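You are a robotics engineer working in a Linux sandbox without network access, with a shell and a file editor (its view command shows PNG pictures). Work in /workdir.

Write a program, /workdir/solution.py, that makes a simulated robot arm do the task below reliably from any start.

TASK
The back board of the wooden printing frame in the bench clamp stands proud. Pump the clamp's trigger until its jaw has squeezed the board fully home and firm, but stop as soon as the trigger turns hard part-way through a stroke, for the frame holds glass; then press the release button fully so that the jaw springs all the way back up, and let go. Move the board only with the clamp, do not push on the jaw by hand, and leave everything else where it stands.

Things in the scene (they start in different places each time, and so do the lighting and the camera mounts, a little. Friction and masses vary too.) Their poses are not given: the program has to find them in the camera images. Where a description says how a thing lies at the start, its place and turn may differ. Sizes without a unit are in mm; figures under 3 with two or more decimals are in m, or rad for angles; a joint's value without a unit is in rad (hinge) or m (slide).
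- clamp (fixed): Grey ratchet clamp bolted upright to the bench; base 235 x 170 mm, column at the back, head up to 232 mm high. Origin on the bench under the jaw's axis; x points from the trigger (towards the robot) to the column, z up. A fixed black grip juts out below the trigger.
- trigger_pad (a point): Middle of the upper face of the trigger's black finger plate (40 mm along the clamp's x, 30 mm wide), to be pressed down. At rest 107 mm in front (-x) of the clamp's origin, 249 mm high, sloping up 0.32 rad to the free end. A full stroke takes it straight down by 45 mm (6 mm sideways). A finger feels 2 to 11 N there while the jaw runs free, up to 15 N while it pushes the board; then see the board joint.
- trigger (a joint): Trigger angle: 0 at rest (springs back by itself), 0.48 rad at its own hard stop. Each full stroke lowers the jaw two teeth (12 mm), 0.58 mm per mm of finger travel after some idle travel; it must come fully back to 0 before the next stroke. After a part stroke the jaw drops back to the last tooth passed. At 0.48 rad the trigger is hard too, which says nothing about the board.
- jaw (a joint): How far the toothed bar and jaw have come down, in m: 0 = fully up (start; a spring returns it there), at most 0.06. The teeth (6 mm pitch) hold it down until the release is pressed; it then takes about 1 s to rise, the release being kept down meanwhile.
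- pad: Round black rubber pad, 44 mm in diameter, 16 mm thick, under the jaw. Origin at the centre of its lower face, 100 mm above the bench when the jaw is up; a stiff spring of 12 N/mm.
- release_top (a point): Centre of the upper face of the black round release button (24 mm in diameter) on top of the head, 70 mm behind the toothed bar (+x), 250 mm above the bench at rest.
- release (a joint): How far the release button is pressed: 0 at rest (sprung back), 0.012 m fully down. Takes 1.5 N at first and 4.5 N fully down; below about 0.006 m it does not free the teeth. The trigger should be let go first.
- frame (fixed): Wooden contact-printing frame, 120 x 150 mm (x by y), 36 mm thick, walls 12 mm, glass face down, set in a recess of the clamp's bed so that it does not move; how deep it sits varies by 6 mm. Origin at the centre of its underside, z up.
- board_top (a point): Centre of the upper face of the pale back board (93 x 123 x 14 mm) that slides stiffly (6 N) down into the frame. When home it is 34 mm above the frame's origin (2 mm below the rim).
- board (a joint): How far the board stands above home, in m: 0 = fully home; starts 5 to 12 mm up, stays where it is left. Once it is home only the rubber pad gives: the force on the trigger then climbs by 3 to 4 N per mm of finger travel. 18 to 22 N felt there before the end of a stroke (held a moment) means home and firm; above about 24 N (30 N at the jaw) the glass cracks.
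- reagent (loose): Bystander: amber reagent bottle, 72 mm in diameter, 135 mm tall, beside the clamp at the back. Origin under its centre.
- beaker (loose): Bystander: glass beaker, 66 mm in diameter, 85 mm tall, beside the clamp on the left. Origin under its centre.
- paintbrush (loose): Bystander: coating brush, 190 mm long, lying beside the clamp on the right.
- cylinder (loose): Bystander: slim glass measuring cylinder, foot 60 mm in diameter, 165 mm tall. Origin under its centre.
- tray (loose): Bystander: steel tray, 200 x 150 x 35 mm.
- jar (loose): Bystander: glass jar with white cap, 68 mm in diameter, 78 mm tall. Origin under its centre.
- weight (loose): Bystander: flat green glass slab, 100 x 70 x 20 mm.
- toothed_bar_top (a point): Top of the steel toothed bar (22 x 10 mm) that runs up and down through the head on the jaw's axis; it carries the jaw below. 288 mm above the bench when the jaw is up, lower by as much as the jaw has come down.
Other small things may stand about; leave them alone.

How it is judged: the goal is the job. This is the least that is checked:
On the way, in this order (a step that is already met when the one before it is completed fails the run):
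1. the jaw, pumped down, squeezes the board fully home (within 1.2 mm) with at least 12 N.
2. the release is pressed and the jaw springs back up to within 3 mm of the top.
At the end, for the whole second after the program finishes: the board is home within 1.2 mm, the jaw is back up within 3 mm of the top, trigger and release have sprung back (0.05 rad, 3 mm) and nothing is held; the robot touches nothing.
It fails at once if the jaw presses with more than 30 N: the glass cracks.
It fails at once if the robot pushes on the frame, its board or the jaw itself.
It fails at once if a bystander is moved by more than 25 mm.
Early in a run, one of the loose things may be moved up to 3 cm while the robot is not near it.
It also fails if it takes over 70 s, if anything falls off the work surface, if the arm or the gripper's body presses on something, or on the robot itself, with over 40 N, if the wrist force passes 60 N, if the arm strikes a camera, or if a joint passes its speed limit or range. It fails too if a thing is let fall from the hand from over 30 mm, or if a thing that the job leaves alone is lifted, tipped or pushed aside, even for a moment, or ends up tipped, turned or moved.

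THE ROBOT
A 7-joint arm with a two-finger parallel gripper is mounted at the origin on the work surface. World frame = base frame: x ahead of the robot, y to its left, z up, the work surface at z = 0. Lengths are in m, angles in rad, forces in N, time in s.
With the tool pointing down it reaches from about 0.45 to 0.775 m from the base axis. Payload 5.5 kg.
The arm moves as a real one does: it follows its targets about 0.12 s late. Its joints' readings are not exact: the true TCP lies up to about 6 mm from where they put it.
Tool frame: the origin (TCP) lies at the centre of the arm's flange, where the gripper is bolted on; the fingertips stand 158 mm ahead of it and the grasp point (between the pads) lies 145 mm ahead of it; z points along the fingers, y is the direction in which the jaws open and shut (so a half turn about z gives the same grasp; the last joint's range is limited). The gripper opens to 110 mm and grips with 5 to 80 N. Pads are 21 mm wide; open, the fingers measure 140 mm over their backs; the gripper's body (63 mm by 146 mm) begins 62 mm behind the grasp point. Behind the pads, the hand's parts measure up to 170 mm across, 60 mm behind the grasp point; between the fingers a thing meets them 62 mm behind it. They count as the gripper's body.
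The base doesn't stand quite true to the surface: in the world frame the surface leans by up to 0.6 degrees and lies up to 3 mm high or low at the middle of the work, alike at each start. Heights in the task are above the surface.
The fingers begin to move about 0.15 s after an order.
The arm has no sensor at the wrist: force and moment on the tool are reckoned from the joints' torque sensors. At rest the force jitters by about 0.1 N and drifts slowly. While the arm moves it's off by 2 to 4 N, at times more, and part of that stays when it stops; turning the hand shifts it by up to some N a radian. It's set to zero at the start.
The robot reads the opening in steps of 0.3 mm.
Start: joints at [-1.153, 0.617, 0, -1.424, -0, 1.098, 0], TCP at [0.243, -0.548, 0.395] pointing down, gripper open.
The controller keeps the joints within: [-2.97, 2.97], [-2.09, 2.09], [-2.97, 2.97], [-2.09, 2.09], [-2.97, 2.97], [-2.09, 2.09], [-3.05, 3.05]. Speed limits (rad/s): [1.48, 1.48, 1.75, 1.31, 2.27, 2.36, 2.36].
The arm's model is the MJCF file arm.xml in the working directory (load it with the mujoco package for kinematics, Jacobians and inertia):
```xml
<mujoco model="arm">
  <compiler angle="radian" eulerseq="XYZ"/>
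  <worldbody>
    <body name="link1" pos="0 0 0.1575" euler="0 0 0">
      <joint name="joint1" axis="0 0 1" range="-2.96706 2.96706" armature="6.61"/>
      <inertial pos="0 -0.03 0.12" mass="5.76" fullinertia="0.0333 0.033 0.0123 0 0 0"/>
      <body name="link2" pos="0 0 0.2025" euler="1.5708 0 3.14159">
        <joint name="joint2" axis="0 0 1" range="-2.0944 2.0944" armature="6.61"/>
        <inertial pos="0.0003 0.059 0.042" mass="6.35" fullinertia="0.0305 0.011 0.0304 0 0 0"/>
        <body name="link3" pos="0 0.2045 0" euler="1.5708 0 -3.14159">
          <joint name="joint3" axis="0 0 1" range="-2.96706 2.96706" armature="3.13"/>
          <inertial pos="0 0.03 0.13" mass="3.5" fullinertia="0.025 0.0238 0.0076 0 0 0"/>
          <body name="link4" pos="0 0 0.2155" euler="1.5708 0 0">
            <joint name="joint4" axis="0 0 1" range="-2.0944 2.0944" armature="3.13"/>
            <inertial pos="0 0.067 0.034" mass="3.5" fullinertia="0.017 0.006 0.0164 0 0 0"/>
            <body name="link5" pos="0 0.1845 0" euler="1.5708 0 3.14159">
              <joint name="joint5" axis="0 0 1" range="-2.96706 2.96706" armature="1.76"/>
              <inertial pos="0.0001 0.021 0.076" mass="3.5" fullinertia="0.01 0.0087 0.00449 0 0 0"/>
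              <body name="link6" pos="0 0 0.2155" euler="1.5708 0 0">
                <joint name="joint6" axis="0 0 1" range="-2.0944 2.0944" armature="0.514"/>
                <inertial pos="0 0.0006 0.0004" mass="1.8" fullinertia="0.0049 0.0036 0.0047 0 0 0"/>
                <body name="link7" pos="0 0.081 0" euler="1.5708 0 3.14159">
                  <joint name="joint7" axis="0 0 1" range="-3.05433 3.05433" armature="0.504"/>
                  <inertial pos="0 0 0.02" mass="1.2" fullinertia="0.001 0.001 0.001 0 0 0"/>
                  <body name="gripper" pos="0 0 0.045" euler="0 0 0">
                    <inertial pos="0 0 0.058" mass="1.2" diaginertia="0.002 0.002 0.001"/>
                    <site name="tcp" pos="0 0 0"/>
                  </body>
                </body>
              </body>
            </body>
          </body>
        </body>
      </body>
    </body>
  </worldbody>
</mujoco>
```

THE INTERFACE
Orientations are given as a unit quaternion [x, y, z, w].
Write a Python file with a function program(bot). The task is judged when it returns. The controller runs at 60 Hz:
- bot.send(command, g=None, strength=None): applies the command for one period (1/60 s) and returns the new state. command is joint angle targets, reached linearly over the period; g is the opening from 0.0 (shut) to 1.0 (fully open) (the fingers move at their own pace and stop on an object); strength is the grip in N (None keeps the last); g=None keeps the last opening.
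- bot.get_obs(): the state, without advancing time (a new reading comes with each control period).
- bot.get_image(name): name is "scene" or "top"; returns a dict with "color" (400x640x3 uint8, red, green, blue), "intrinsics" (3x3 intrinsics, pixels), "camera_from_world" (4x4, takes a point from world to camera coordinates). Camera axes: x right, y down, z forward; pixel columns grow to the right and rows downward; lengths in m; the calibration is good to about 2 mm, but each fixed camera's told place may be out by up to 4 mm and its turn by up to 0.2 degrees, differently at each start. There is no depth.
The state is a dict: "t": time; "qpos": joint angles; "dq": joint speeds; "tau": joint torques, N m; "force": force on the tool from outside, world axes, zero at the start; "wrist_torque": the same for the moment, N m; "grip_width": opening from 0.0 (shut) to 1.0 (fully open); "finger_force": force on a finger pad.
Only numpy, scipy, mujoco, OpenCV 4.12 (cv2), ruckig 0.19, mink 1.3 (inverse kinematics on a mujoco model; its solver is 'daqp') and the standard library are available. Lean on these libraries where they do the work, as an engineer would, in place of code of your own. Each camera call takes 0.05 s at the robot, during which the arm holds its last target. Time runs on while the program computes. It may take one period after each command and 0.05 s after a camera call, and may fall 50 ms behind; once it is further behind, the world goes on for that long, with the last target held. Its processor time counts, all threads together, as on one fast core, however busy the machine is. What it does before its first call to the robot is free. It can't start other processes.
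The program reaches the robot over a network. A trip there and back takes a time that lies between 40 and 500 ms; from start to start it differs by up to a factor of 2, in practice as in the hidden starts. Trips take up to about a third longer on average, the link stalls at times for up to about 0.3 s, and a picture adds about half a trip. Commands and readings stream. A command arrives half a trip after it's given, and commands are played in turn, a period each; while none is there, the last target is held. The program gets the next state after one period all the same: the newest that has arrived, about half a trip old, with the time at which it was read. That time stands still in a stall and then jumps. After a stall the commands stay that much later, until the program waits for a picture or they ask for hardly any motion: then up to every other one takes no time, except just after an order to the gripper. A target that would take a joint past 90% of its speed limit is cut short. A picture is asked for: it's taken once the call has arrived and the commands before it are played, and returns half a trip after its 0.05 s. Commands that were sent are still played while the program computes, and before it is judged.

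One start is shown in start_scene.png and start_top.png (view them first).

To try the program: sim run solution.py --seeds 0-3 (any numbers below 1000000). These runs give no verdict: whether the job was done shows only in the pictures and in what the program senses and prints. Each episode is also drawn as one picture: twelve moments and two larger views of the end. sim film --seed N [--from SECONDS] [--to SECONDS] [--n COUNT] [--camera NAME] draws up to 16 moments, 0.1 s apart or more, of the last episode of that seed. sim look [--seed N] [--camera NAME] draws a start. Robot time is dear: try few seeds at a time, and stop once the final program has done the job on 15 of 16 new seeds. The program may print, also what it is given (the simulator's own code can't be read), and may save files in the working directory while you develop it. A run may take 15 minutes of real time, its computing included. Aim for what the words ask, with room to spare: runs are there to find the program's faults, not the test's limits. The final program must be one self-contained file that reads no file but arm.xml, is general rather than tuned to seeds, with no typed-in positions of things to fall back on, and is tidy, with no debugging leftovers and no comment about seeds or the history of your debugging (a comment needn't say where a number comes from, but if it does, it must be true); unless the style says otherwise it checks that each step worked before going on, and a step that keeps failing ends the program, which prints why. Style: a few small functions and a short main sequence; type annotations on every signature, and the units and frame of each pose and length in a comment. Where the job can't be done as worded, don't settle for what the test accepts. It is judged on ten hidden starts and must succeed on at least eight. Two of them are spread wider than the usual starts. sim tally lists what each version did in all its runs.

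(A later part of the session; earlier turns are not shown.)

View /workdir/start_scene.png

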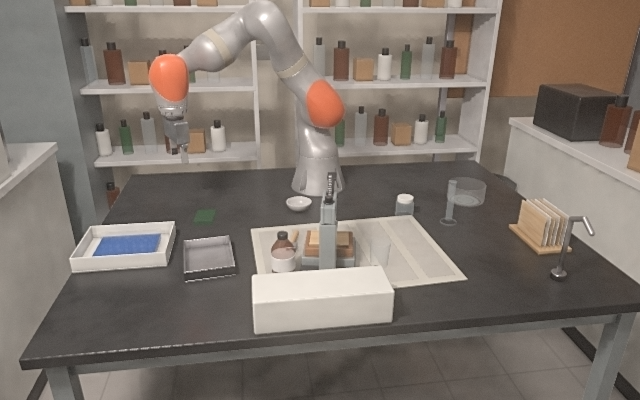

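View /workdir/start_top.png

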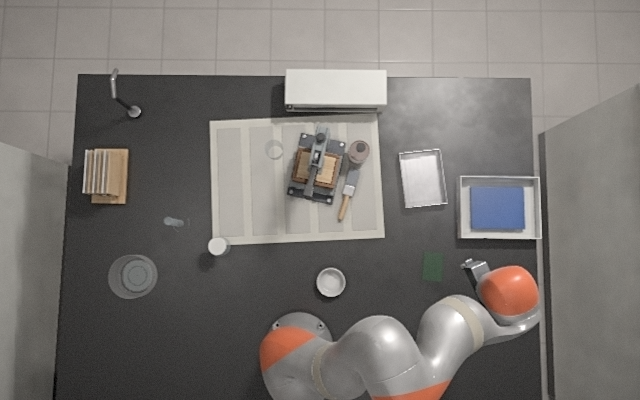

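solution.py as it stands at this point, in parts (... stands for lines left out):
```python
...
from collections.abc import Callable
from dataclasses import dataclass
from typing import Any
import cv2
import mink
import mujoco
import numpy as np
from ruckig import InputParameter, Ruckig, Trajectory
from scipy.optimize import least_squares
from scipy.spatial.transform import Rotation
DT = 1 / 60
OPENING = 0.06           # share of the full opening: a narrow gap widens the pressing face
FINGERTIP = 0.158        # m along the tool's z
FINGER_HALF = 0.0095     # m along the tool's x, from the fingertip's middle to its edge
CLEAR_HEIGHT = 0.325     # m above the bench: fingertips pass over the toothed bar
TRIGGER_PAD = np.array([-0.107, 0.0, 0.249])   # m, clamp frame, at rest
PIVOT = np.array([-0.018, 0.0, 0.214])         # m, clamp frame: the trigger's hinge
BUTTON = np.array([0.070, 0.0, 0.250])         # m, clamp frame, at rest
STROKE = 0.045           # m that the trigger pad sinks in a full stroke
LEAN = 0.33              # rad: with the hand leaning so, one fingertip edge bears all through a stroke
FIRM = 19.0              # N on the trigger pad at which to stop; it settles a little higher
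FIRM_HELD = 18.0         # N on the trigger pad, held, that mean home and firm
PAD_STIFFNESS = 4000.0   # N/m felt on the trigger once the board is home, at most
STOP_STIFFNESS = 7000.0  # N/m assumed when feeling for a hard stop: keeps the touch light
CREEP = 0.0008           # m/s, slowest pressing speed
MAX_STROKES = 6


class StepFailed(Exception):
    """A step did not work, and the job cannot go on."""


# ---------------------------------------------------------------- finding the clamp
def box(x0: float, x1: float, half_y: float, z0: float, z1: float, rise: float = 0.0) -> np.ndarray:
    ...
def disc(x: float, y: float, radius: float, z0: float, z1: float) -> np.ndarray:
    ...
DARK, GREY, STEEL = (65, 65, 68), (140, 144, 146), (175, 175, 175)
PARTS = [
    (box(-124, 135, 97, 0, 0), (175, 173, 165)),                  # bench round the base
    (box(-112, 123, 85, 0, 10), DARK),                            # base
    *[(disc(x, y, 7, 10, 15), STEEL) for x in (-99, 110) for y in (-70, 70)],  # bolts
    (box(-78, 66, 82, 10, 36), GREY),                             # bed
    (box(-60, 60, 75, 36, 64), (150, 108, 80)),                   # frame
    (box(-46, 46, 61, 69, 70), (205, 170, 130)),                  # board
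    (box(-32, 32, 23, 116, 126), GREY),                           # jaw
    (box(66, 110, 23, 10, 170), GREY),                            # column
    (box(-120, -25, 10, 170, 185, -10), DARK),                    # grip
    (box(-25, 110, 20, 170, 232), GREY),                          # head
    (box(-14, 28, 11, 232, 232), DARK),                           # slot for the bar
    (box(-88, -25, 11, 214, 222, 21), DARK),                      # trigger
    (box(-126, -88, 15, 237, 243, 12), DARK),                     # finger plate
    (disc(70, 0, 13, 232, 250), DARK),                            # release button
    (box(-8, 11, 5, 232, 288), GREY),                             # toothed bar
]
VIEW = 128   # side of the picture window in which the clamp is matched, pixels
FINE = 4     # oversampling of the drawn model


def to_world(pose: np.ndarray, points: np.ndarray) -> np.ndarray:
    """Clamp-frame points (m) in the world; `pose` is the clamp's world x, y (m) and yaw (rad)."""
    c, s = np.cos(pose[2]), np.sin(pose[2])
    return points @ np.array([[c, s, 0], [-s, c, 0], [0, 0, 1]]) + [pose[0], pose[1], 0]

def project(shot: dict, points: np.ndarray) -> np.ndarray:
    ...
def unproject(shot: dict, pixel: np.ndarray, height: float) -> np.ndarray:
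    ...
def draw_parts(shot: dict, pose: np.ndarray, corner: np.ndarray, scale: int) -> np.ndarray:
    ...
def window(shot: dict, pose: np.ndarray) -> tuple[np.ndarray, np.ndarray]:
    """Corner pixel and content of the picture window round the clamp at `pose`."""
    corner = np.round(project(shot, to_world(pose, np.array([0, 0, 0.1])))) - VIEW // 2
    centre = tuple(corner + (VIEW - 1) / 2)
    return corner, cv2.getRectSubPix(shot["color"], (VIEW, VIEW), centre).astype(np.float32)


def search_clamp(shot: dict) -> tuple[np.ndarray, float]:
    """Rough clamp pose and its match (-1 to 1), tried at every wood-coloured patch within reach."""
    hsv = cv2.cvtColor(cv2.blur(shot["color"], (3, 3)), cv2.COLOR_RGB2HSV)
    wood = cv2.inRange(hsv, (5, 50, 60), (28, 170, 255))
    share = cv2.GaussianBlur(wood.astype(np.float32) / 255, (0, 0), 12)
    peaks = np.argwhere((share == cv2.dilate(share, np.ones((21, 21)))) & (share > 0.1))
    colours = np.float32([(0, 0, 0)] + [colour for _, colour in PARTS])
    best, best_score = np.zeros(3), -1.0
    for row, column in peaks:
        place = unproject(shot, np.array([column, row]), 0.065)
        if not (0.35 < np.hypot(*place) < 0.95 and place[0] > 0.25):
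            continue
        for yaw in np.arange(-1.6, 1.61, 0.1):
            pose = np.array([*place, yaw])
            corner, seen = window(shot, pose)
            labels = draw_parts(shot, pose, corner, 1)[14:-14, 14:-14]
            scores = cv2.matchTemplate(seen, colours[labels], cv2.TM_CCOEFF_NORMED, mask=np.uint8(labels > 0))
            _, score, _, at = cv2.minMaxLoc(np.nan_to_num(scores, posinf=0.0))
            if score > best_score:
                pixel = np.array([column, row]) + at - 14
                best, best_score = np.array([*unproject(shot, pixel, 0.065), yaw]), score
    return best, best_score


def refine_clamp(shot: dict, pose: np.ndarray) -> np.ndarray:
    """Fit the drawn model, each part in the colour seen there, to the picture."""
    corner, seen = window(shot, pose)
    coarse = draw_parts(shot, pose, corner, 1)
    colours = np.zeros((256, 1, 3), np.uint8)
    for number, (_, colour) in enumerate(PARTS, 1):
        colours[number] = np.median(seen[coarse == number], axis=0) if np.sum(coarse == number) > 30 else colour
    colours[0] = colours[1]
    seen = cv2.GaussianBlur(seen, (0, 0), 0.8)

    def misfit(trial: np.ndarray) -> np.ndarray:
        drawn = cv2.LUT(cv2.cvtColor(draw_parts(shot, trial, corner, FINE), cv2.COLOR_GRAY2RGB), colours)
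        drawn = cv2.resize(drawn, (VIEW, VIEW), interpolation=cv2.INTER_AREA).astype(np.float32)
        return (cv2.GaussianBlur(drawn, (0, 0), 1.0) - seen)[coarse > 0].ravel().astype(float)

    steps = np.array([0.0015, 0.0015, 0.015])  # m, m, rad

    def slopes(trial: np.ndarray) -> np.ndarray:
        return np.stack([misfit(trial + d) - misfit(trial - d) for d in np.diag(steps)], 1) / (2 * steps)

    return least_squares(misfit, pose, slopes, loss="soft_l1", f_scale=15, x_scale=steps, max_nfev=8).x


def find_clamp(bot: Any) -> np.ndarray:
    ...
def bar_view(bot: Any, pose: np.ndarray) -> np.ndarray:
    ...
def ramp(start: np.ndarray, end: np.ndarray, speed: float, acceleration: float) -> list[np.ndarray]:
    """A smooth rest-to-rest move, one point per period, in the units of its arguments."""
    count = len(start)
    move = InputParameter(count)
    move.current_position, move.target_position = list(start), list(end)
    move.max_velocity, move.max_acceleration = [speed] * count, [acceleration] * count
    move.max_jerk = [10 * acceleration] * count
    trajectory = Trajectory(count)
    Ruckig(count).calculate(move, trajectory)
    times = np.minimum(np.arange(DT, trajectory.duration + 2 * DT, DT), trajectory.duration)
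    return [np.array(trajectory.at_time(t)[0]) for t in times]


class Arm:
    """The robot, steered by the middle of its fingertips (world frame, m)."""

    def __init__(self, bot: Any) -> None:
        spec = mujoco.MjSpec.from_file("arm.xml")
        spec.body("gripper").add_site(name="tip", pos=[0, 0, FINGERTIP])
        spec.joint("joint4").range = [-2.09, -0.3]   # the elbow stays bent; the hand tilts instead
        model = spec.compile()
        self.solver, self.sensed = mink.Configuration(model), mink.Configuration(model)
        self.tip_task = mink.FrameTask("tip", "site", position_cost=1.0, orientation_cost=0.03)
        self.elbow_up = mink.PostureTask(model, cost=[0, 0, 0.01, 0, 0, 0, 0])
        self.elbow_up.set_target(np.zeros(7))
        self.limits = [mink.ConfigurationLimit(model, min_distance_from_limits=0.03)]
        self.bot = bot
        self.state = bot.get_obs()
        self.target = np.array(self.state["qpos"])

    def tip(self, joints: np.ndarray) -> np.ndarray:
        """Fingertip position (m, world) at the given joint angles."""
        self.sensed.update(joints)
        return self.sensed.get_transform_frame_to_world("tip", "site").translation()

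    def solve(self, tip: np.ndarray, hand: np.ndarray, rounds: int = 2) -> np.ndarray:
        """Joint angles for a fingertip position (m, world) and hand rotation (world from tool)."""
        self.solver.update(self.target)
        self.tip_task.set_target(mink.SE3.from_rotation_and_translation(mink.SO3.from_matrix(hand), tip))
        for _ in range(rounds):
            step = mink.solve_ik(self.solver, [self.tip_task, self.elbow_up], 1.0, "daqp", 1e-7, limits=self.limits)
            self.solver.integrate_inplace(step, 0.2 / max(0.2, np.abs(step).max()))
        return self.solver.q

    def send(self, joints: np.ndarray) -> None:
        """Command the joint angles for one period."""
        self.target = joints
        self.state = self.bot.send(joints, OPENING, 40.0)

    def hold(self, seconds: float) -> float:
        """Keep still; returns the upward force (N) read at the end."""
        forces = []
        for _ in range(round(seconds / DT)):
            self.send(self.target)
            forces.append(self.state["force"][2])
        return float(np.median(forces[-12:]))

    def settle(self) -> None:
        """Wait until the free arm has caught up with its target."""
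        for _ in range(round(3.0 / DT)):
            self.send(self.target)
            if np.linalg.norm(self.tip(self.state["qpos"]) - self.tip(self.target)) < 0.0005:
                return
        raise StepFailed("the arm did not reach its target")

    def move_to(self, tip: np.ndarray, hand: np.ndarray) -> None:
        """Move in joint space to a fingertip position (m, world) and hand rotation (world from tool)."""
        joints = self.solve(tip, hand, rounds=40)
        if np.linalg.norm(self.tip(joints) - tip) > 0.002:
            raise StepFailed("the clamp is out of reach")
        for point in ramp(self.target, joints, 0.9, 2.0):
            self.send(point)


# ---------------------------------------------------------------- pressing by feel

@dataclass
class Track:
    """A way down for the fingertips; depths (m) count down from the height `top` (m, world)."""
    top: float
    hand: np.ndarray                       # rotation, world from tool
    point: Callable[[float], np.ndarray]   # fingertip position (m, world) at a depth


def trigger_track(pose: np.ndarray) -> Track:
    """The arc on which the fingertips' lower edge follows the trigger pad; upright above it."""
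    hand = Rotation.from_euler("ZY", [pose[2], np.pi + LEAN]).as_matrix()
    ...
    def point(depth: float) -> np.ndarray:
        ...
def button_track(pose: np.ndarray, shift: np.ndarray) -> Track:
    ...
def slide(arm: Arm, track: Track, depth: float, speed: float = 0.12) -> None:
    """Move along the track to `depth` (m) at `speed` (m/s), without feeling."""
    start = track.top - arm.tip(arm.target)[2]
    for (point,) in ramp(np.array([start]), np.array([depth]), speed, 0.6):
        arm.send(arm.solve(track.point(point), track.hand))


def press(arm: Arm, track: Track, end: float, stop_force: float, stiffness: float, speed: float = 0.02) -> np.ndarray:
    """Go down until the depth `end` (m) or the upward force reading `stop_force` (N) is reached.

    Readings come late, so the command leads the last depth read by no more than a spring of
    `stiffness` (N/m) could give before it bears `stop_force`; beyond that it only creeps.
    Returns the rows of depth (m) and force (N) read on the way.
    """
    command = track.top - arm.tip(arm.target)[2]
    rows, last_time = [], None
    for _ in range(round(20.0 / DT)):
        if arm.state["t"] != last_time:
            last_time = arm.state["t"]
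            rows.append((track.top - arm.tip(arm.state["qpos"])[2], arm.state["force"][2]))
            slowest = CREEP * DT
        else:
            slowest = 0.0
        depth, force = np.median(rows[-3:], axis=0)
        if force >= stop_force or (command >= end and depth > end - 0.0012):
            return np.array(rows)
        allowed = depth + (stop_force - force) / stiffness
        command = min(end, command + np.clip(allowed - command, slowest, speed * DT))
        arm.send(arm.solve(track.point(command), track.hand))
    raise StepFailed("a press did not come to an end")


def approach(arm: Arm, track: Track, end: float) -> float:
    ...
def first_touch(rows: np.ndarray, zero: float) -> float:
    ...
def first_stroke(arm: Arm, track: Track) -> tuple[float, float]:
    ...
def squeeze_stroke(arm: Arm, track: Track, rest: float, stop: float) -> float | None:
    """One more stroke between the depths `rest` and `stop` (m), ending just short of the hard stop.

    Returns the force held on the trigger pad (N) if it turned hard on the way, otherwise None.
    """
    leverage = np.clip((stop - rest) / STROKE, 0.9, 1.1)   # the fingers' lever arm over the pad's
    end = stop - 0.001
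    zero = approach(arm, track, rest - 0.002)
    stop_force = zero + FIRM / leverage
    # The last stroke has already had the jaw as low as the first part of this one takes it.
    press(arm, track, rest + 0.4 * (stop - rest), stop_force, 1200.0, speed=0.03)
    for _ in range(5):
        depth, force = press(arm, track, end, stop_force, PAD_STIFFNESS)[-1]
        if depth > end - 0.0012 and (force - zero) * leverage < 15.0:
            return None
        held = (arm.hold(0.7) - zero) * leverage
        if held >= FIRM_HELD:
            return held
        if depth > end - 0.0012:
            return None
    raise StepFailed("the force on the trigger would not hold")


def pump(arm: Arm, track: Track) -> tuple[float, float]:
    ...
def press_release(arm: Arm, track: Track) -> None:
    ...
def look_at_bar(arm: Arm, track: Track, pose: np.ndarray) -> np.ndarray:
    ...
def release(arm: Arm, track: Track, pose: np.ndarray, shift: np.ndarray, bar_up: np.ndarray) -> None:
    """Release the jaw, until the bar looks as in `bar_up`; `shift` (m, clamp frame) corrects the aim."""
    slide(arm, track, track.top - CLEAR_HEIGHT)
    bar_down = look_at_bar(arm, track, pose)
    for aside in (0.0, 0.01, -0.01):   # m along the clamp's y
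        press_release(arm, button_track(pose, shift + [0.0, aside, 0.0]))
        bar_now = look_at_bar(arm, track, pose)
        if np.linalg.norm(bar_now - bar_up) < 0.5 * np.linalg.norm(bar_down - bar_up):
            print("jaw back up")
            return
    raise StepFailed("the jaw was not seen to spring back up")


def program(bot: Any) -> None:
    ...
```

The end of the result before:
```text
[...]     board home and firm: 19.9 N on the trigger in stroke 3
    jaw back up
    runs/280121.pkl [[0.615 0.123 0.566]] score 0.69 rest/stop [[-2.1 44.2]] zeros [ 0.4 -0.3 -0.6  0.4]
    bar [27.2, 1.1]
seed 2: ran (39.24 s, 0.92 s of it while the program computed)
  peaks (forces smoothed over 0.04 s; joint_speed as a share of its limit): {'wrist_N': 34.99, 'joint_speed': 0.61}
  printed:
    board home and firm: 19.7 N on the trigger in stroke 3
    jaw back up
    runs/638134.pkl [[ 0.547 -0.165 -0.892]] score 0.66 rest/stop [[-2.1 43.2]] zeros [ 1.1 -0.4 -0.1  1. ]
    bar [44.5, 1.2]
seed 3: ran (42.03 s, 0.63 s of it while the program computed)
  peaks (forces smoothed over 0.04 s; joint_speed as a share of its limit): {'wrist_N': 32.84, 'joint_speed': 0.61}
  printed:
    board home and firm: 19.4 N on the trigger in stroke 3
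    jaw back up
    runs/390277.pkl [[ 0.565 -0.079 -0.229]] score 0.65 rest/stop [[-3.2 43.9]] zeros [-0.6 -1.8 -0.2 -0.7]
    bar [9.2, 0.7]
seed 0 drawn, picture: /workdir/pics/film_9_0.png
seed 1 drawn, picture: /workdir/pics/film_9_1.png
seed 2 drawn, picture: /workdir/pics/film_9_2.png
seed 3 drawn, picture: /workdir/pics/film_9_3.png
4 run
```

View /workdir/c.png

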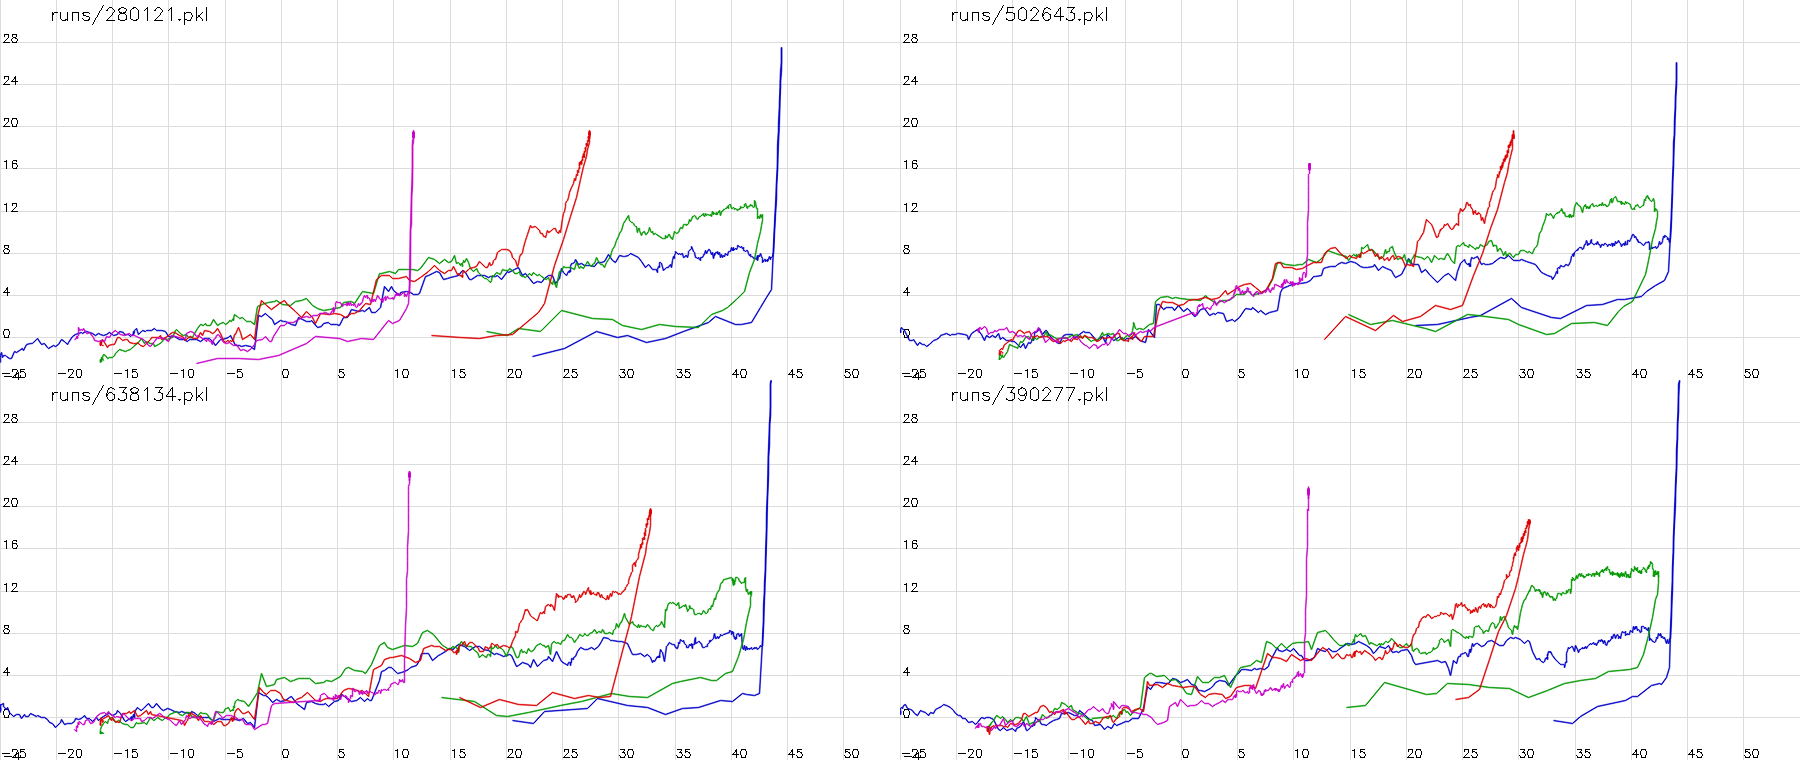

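```bash
cd /workdir; mkdir -p looks; for s in $(seq 100 123); do p=$(sim look --seed $s --camera top | awk '{print $2}'); cp $p looks/$s.png; done
cat > vt2.py <<'E'
import pickle,glob
from solution import *
cv2.setNumThreads(1)
base=pickle.load(open("data/0_28012.pkl","rb"))["top"];out=[]
for f in sorted(glob.glob("looks/*")):
    im=cv2.imread(f)[...,::-1].copy();s=dict(base,color=im)
    p0,sc=search_clamp(s);p=refine_clamp(s,p0);r=[]
    for g in ((.55,.55,.55),(1.4,1.4,1.4),(.9,1,1.15),(1.12,1,.82)):
        s2=dict(base,color=np.uint8(np.clip(im*np.array(g),0,255)));q,c=search_clamp(s2)
        r.append((round(c,2),round(float(np.linalg.norm((refine_clamp(s2,q)-p)[:2])*1000),1) if c>0 else None))
    print(f,p.round(3),"r %.2f rel %.2f"%(np.hypot(*p[:2]),p[2]-np.arctan2(p[1],p[0])),round(sc,2),r)
    c,seen=window(s,p);im=cv2.resize(seen.astype(np.uint8),None,fx=3,fy=3,interpolation=cv2.INTER_CUBIC)[...,::-1].copy()
    L=draw_parts(s,p,c,3);e=(L!=np.roll(L,1,0))|(L!=np.roll(L,1,1));im[e]=im[e]*.4+np.array([0,150,0]);out.append(im[42:-42,42:-42])
cv2.imwrite("c.png",np.vstack([np.hstack(out[i:i+6]) for i in range(0,len(out),6)]))
E
python vt2.py
cat > kin.py <<'E'
from solution import *
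class B:
    def __init__(s): s.q=np.array([-1.153,.617,0,-1.424,0,1.098,0]);s.L=[]
    def get_obs(s): return dict(qpos=s.q,t=0,force=np.zeros(3))
    def send(s,q,g,st): s.q=q;s.L.append(q);return s.get_obs()
for r in (.48,.53,.68,.72,.75):
  for az,rel in ((0,0),(.45,.9),(-.45,-.9),(.45,-.9),(-.45,.9)):
    pose=np.array([r*np.cos(az),r*np.sin(az),az+rel]);b=B();a=Arm(b);t=trigger_track(pose);bt=button_track(pose,np.zeros(3))
    try:
        a.move_to(t.point(t.top-CLEAR_HEIGHT-.02),t.hand);n=len(b.L)
        T=np.array([a.tip(q) for q in b.L]);near=np.linalg.norm(T[:,:2]-pose[:2],axis=1)<.2;zmin=T[near,2].min()
        slide(a,t,.045);e1=np.linalg.norm(a.tip(a.target)-t.point(.045));R=a.sensed.get_transform_frame_to_world("tip","site").rotation().as_matrix();a1=Rotation.from_matrix(R.T@t.hand).magnitude()
        slide(a,t,t.top-CLEAR_HEIGHT-.02);n=len(b.L);a.move_to(bt.point(bt.top-CLEAR_HEIGHT),bt.hand);z2=min(a.tip(q)[2] for q in b.L[n:])
        slide(a,bt,.012);e2=np.linalg.norm(a.tip(a.target)-bt.point(.012));R=a.sensed.get_transform_frame_to_world("tip","site").rotation().as_matrix();a2=Rotation.from_matrix(R.T@bt.hand).magnitude()
        v=(abs(np.diff(b.L,axis=0))*60/[1.48,1.48,1.75,1.31,2.27,2.36,2.36]).max()
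        print(r,az,rel,np.round([zmin,z2,e1*1e3,a1,e2*1e3,a2,v],3),abs(np.array(b.L)).max(0).round(2))
    except StepFailed as e: print(r,az,rel,e)
E
python kin.py
```

View /workdir/c.png

View /workdir/pics/film_9_2.png

```text
Still running in the background as job /tmp/bash_jobs.1000/e747598ad169 (pid 4860).
```

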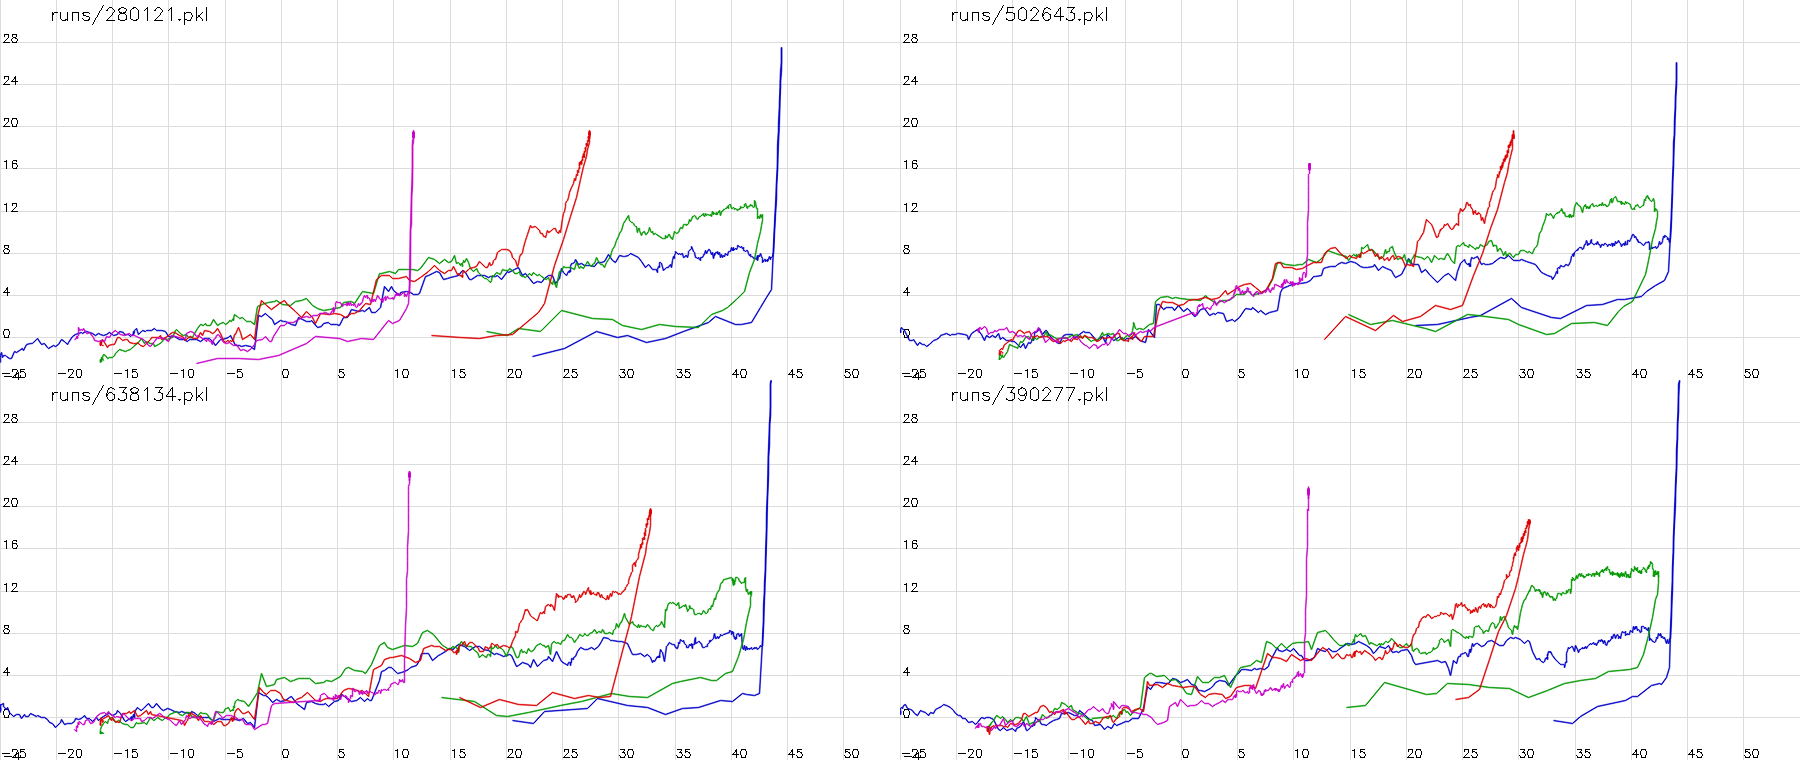

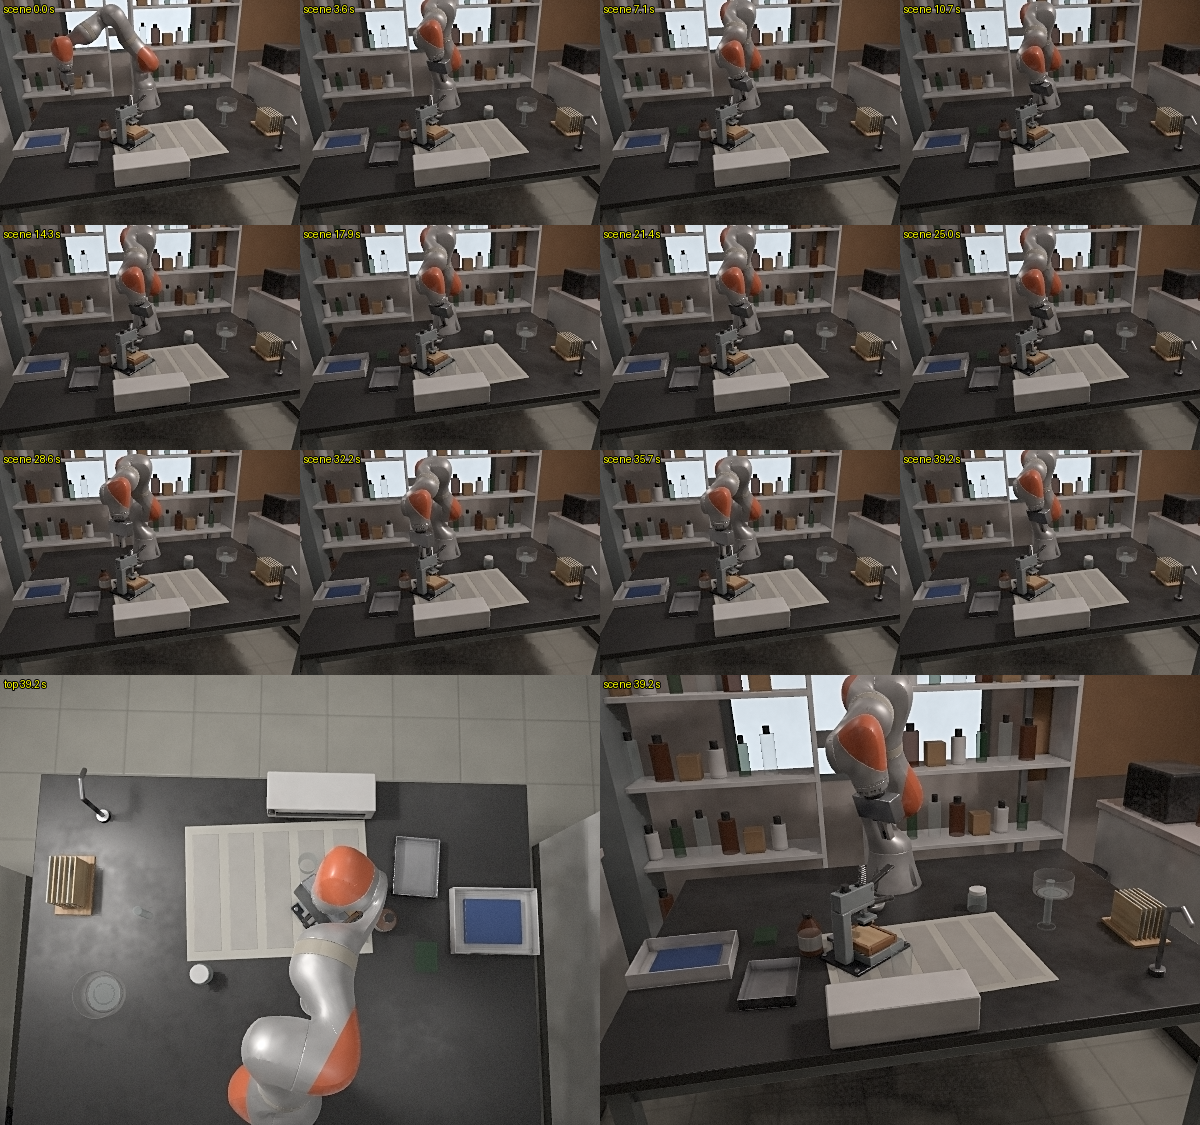

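```bash
cd /workdir; ls looks | wc -l; cat /tmp/bash_jobs.1000/e747598ad169/std*; ps aux --sort=-%cpu | head -5
```

```text
24
USER       PID %CPU %MEM    VSZ   RSS TTY      STAT START   TIME COMMAND
root      5969  0.1  0.0      0     0 ?        I    09:33   0:00 [kdamond.0]
```

```bash
cd /workdir; kill -- -$(cat /tmp/bash_jobs.1000/e747598ad169/pid); python - <<'E'
s=open("solution.py").read()
a=s.index("def search_clamp");b=s.index("def refine_clamp")
s=s[:a]+'''def wood_patches(shot: dict) -> list[np.ndarray]:
    """Pixels of the few frame-sized patches within reach that are most warmly coloured against their surround."""
    red, _, blue = cv2.split(cv2.blur(shot["color"], (3, 3)).astype(np.float32) + 20)
    warmth = np.log(red / blue)
    blobs = cv2.GaussianBlur(warmth, (0, 0), 12) - cv2.GaussianBlur(warmth, (0, 0), 30)
    peaks = np.argwhere(blobs == cv2.dilate(blobs, np.ones((21, 21))))
    pixels = peaks[np.argsort(-blobs[tuple(peaks.T)])[:40], ::-1]
    places = [unproject(shot, pixel, FRAME_TOP) for pixel in pixels]
    return [pixel for pixel, (x, y) in zip(pixels, places) if x > 0.25 and 0.35 < np.hypot(x, y) < 0.9][:4]


def search_clamp(shot: dict) -> tuple[np.ndarray, float]:
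    """Rough clamp pose (world x, y in m, yaw in rad) and how well it matches the picture (-1 to 1)."""
    colours = np.float32([(0, 0, 0)] + [colour for _, colour in PARTS])
    best, best_score = np.zeros(3), -1.0
    for pixel in wood_patches(shot):
        for yaw in np.arange(-1.6, 1.61, 0.1):
            pose = np.array([*unproject(shot, pixel, FRAME_TOP), yaw])
            corner, seen = window(shot, pose)
            labels = draw_parts(shot, pose, corner, 1)[SLACK:-SLACK, SLACK:-SLACK]
            scores = cv2.matchTemplate(seen, colours[labels], cv2.TM_CCOEFF_NORMED, mask=np.uint8(labels > 0))
            _, score, _, at = cv2.minMaxLoc(np.nan_to_num(scores, posinf=0.0))
            if score > best_score:
                best, best_score = np.array([*unproject(shot, pixel + at - SLACK, FRAME_TOP), yaw]), score
    return best, best_score


'''+s[b:]
s=s.replace('''VIEW = 128   # side of the picture window in which the clamp is matched, pixels
FINE = 4     # oversampling of the drawn model
''','''FRAME_TOP = 0.065   # m above the bench, roughly
VIEW = 128          # pixels: side of the picture window in which the clamp is matched
SLACK = 14          # pixels by which the model is slid to each side in the search
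FINE = 4            # oversampling of the drawn model
''')
s=s.replace('''"""Fit the drawn model, each part in the colour seen there, to the picture."""''','''"""The pose (world x, y in m, yaw in rad) at which the model, in the colours seen, fits the picture best."""''')
s=s.replace('''    point: Callable[[float], np.ndarray]   # fingertip position (m, world) at a depth
''','''    point: Callable[[float], np.ndarray]   # fingertip position (m, world) at a depth

    def depth(self, arm: Arm, joints: np.ndarray) -> float:
        """The fingertips' depth (m) at the given joint angles."""
        return float(self.top - arm.tip(joints)[2])
''')
s=s.replace("track.top - arm.tip(arm.target)[2]","track.depth(arm, arm.target)").replace('track.top - arm.tip(arm.state["qpos"])[2]','track.depth(arm, arm.state["qpos"])')
s=s.replace("(command >= end and depth > end - 0.0012)","(command >= end and depth > end - SAG)")
s=s.replace("MAX_STROKES = 6\n","SAG = 0.0012             # m by which the loaded fingertips may stay short of their target\nMAX_STROKES = 6\n")
a=s.index("    # The last stroke has already");b=s.index("def pump")
s=s[:a]+'''    # The previous stroke has already had the jaw as low as the first part of this one takes it.
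    rows = press(arm, track, rest + 0.4 * (stop - rest), stop_force, 1200.0, speed=0.03)
    for _ in range(5):
        rows = np.vstack([rows, press(arm, track, end, stop_force, PAD_STIFFNESS)])
        depth, force = rows[-1]
        at_end = track.depth(arm, arm.target) > end - 0.0001
        if at_end and force < stop_force - 4.0:
            return None
        force = arm.hold(0.7)
        held = (force - zero) * leverage
        # A drifted reading is high but flat; a squeezed pad makes it climb over the last millimetres.
        earlier = np.median(rows[rows[:, 0] < depth - 0.0025][-15:, 1])
        if held >= FIRM_HELD and (force - earlier > 4.0 or held > FIRM_MOST - 1.0):
            return held
        if at_end:
            return None
        stop_force = np.clip(earlier + 5.5, stop_force, zero + FIRM_MOST / leverage)
    raise StepFailed("the force on the trigger would not hold")


'''+s[b:]
s=s.replace("PAD_STIFFNESS = 4","FIRM_MOST = 22.0         # N on the trigger pad, never aimed beyond\nPAD_STIFFNESS = 4")
s=s.replace('''            print("jaw back up")
            return
''','''            print("jaw back up")
            return
        if arm.state["t"] > 58.0:   # no time left for another try
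            break
''')
open("solution.py","w").write(s)
E
export OMP_NUM_THREADS=1 OPENBLAS_NUM_THREADS=1; timeout 400 python -u vt2.py; sed -n '/^from solution/,$p' /dev/null
cat > kin.py <<'E'
from solution import *
class B:
    def __init__(s): s.q=np.array([-1.153,.617,0,-1.424,0,1.098,0]);s.L=[]
    def get_obs(s): return dict(qpos=s.q,t=0,force=np.zeros(3))
    def send(s,q,g,st): s.q=q;s.L.append(q);return s.get_obs()
for r in (.48,.53,.68,.72,.75):
  for az,rel in ((0,0),(.45,.9),(-.45,-.9),(.45,-.9),(-.45,.9)):
    pose=np.array([r*np.cos(az),r*np.sin(az),az+rel]);b=B();a=Arm(b);t=trigger_track(pose);bt=button_track(pose,np.zeros(3))
    try:
        a.move_to(t.point(t.top-CLEAR_HEIGHT-.02),t.hand);n=len(b.L)
        T=np.array([a.tip(q) for q in b.L]);near=np.linalg.norm(T[:,:2]-pose[:2],axis=1)<.2;zmin=T[near,2].min()
        slide(a,t,.045);e1=np.linalg.norm(a.tip(a.target)-t.point(.045));R=a.sensed.get_transform_frame_to_world("tip","site").rotation().as_matrix();a1=Rotation.from_matrix(R.T@t.hand).magnitude()
        slide(a,t,t.top-CLEAR_HEIGHT-.02);n=len(b.L);a.move_to(bt.point(bt.top-CLEAR_HEIGHT),bt.hand);z2=min(a.tip(q)[2] for q in b.L[n:])
        slide(a,bt,.012);e2=np.linalg.norm(a.tip(a.target)-bt.point(.012));R=a.sensed.get_transform_frame_to_world("tip","site").rotation().as_matrix();a2=Rotation.from_matrix(R.T@bt.hand).magnitude()
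        v=(abs(np.diff(b.L,axis=0))*60/[1.48,1.48,1.75,1.31,2.27,2.36,2.36]).max()
        print(r,az,rel,np.round([zmin,z2,e1*1e3,a1,e2*1e3,a2,v],3),abs(np.array(b.L)).max(0).round(2))
    except StepFailed as e: print(r,az,rel,e)
E
timeout 200 python kin.py
```

View /workdir/c.png

```text
looks/100.png [ 0.635  0.141 -0.094] r 0.65 rel -0.31 0.63 [(0.63, 0.4), (0.63, 0.2), (0.62, 0.2), (0.64, 0.1)]
looks/101.png [ 0.65  -0.118 -0.391] r 0.66 rel -0.21 0.71 [(0.71, 0.2), (0.54, 0.8), (0.7, 0.1), (0.71, 0.1)]
looks/102.png [0.564 0.068 0.199] r 0.57 rel 0.08 0.69 [(0.69, 0.2), (0.66, 0.2), (0.69, 0.1), (0.69, 0.0)]
looks/103.png [ 0.545 -0.144  0.493] r 0.56 rel 0.75 0.69 [(0.69, 0.4), (0.67, 1.3), (0.68, 0.3), (0.69, 0.2)]
looks/104.png [ 0.595  0.166 -0.179] r 0.62 rel -0.45 0.75 [(0.75, 0.1), (0.74, 0.1), (0.74, 0.2), (0.75, 0.1)]
looks/105.png [ 0.583  0.029 -0.29 ] r 0.58 rel -0.34 0.46 [(0.46, 1.8), (0.46, 1.6), (0.45, 0.9), (0.47, 1.0)]
looks/106.png [ 0.614 -0.127  0.084] r 0.63 rel 0.29 0.72 [(0.72, 0.3), (0.72, 0.3), (0.71, 0.0), (0.72, 0.2)]
looks/107.png [0.588 0.004 0.119] r 0.59 rel 0.11 0.75 [(0.75, 0.1), (0.72, 0.3), (0.73, 0.2), (0.75, 0.0)]
looks/108.png [ 0.598 -0.069 -0.059] r 0.60 rel 0.06 0.47 [(0.47, 0.9), (0.46, 0.6), (0.46, 0.2), (0.48, 0.1)]
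looks/109.png [ 0.659  0.067 -0.284] r 0.66 rel -0.39 0.73 [(0.73, 0.3), (0.73, 0.2), (0.72, 0.1), (0.73, 0.1)]
looks/110.png [0.637 0.1   0.305] r 0.65 rel 0.15 0.7 [(0.7, 0.1), (0.7, 0.1), (0.69, 0.0), (0.7, 0.4)]
looks/111.png [ 0.562  0.008 -0.065] r 0.56 rel -0.08 0.69 [(0.69, 0.4), (0.63, 0.1), (0.69, 0.0), (0.69, 0.1)]
looks/112.png [ 0.663  0.106 -0.248] r 0.67 rel -0.41 0.41 [(0.41, 0.8), (0.41, 0.5), (0.4, 0.2), (0.41, 0.3)]
looks/113.png [ 0.569 -0.037  0.224] r 0.57 rel 0.29 0.69 [(0.69, 0.0), (0.7, 0.0), (0.68, 0.0), (0.69, 0.1)]
looks/114.png [ 0.551 -0.094  0.056] r 0.56 rel 0.23 0.61 [(0.61, 0.3), (0.63, 0.3), (0.63, 0.3), (0.61, 0.1)]
looks/115.png [ 0.628 -0.026  0.271] r 0.63 rel 0.31 0.45 [(0.45, 0.3), (0.47, 0.5), (0.44, 0.1), (0.46, 0.5)]
looks/116.png [ 0.546  0.103 -0.017] r 0.56 rel -0.20 0.6 [(0.6, 0.8), (0.59, 0.2), (0.59, 0.3), (0.6, 0.2)]
looks/117.png [ 0.567 -0.132 -0.108] r 0.58 rel 0.12 0.55 [(0.55, 0.2), (0.55, 0.6), (0.54, 0.2), (0.55, 0.2)]
looks/118.png [ 0.676  0.054 -0.651] r 0.68 rel -0.73 0.56 [(0.56, 0.3), (0.56, 0.2), (0.55, 0.2), (0.57, 0.3)]
looks/119.png [ 0.578 -0.003 -0.379] r 0.58 rel -0.37 0.68 [(0.63, 1.0), (0.68, 0.5), (0.62, 0.6), (0.63, 1.1)]
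looks/120.png [ 0.621 -0.157  0.41 ] r 0.64 rel 0.66 0.68 [(0.68, 0.5), (0.68, 0.3), (0.67, 0.1), (0.68, 0.1)]
looks/121.png [ 0.608 -0.09  -0.209] r 0.61 rel -0.06 0.58 [(0.58, 0.3), (0.61, 0.2), (0.61, 0.5), (0.58, 0.1)]
looks/122.png [ 0.584 -0.112 -0.531] r 0.59 rel -0.34 0.57 [(0.57, 0.2), (0.55, 0.6), (0.54, 0.1), (0.58, 0.1)]
looks/123.png [ 0.566 -0.047 -0.421] r 0.57 rel -0.34 0.56 [(0.56, 0.6), (0.56, 0.6), (0.56, 0.1), (0.57, 0.1)]
0.48 0 0 [0.306 0.325 0.    0.    0.    0.    0.608] [1.15 0.62 0.   1.94 0.   1.5  0.  ]
0.48 0.45 0.9 [0.324 0.325 0.    0.    0.    0.    0.608] [1.15 0.62 0.   1.9  0.31 1.38 0.86]
0.48 -0.45 -0.9 [0.282 0.325 0.    0.    0.    0.    0.476] [1.15 0.62 0.   1.9  0.31 1.38 0.86]
0.48 0.45 -0.9 [0.309 0.325 0.    0.    0.    0.    0.608] [1.15 0.62 0.   1.9  0.31 1.38 0.86]
0.48 -0.45 0.9 [0.301 0.325 0.    0.    0.    0.    0.404] [1.15 0.62 0.   1.9  0.31 1.38 0.86]
0.53 0 0 [0.306 0.325 0.    0.    0.    0.    0.608] [1.15 0.62 0.   1.79 0.   1.53 0.  ]
0.53 0.45 0.9 [0.322 0.325 0.    0.    0.    0.    0.608] [1.15 0.62 0.   1.75 0.3  1.41 0.87]
0.53 -0.45 -0.9 [0.28  0.325 0.    0.    0.    0.    0.468] [1.15 0.62 0.   1.75 0.3  1.41 0.87]
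0.53 0.45 -0.9 [0.308 0.325 0.    0.    0.    0.    0.608] [1.15 0.62 0.   1.75 0.3  1.41 0.87]
0.53 -0.45 0.9 [0.301 0.325 0.    0.    0.    0.    0.404] [1.15 0.62 0.   1.75 0.3  1.41 0.87]
0.68 0 0 [0.312 0.325 0.    0.    0.    0.    0.687] [1.15 1.01 0.   1.42 0.   1.72 0.  ]
0.68 0.45 0.9 [0.325 0.325 0.    0.    0.    0.    0.608] [1.15 0.93 0.   1.42 0.27 1.6  0.91]
0.68 -0.45 -0.9 [0.285 0.325 0.    0.    0.    0.    0.534] [1.15 0.93 0.   1.42 0.27 1.6  0.91]
0.68 0.45 -0.9 [0.311 0.325 0.    0.    0.    0.    0.608] [1.15 0.93 0.   1.42 0.27 1.6  0.91]
0.68 -0.45 0.9 [0.312 0.325 0.    0.    0.    0.    0.534] [1.15 0.93 0.   1.42 0.27 1.6  0.91]
0.72 0 0 [0.316 0.323 0.    0.    0.    0.    0.687] [1.15 1.19 0.   1.42 0.   1.8  0.  ]
0.72 0.45 0.9 [0.329 0.325 0.    0.    0.    0.    0.653] [1.15 1.07 0.   1.42 0.27 1.69 0.93]
0.72 -0.45 -0.9 [0.289 0.325 0.    0.    0.    0.    0.653] [1.15 1.07 0.   1.42 0.27 1.69 0.93]
0.72 0.45 -0.9 [0.314 0.325 0.    0.    0.    0.    0.653] [1.15 1.07 0.   1.42 0.27 1.69 0.93]
0.72 -0.45 0.9 [0.32  0.325 0.    0.    0.    0.    0.653] [1.15 1.07 0.   1.42 0.27 1.69 0.93]
0.75 0 0 [0.321 0.323 0.    0.    0.303 0.095 0.608] [1.15 1.21 0.   1.42 0.   1.87 0.  ]
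0.75 0.45 0.9 [0.333 0.325 0.    0.    0.033 0.01  0.608] [1.15 1.21 0.   1.42 0.27 1.77 0.95]
0.75 -0.45 -0.9 [0.294 0.325 0.    0.    0.033 0.01  0.533] [1.15 1.21 0.   1.42 0.27 1.77 0.95]
0.75 0.45 -0.9 [0.318 0.325 0.    0.    0.033 0.01  0.608] [1.15 1.21 0.   1.42 0.27 1.77 0.95]
0.75 -0.45 0.9 [0.33  0.325 0.    0.    0.033 0.01  0.533] [1.15 1.21 0.   1.42 0.27 1.77 0.95]
```

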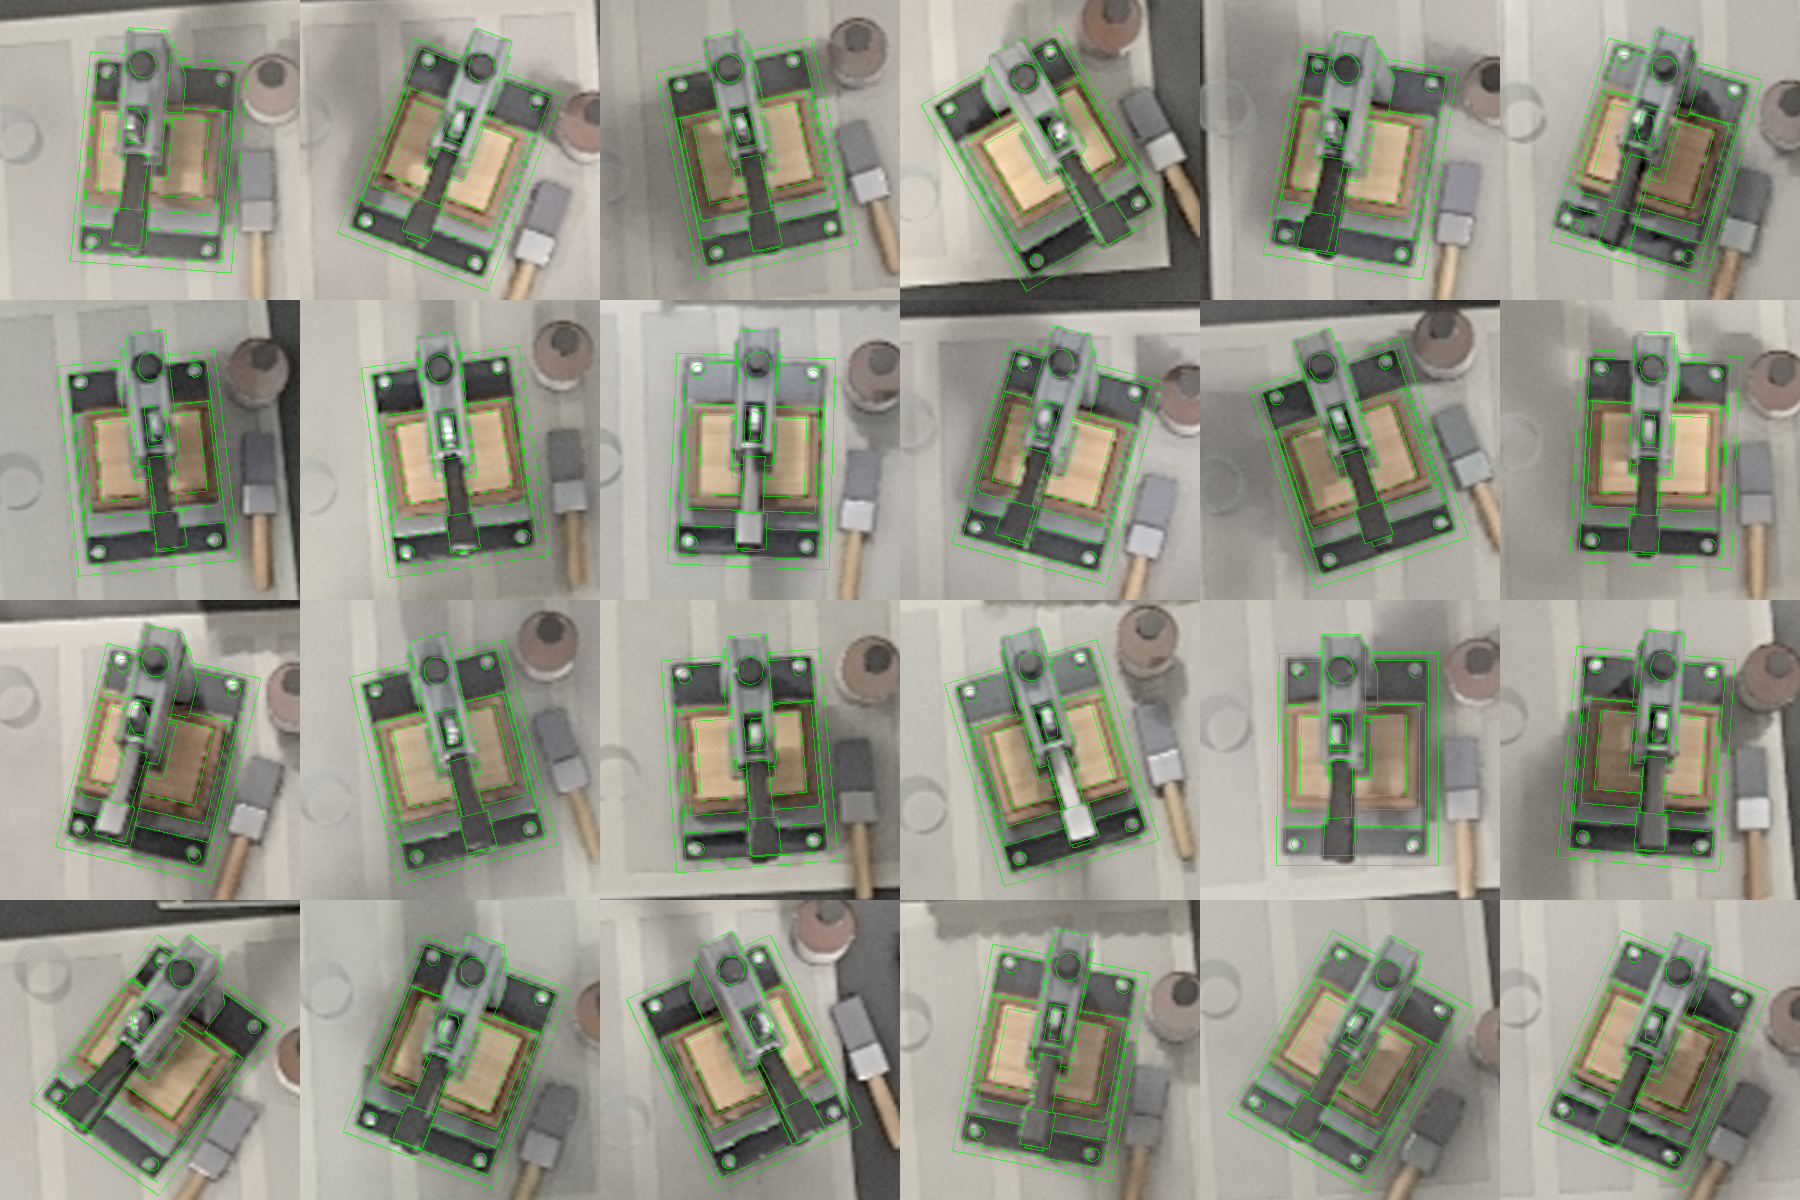

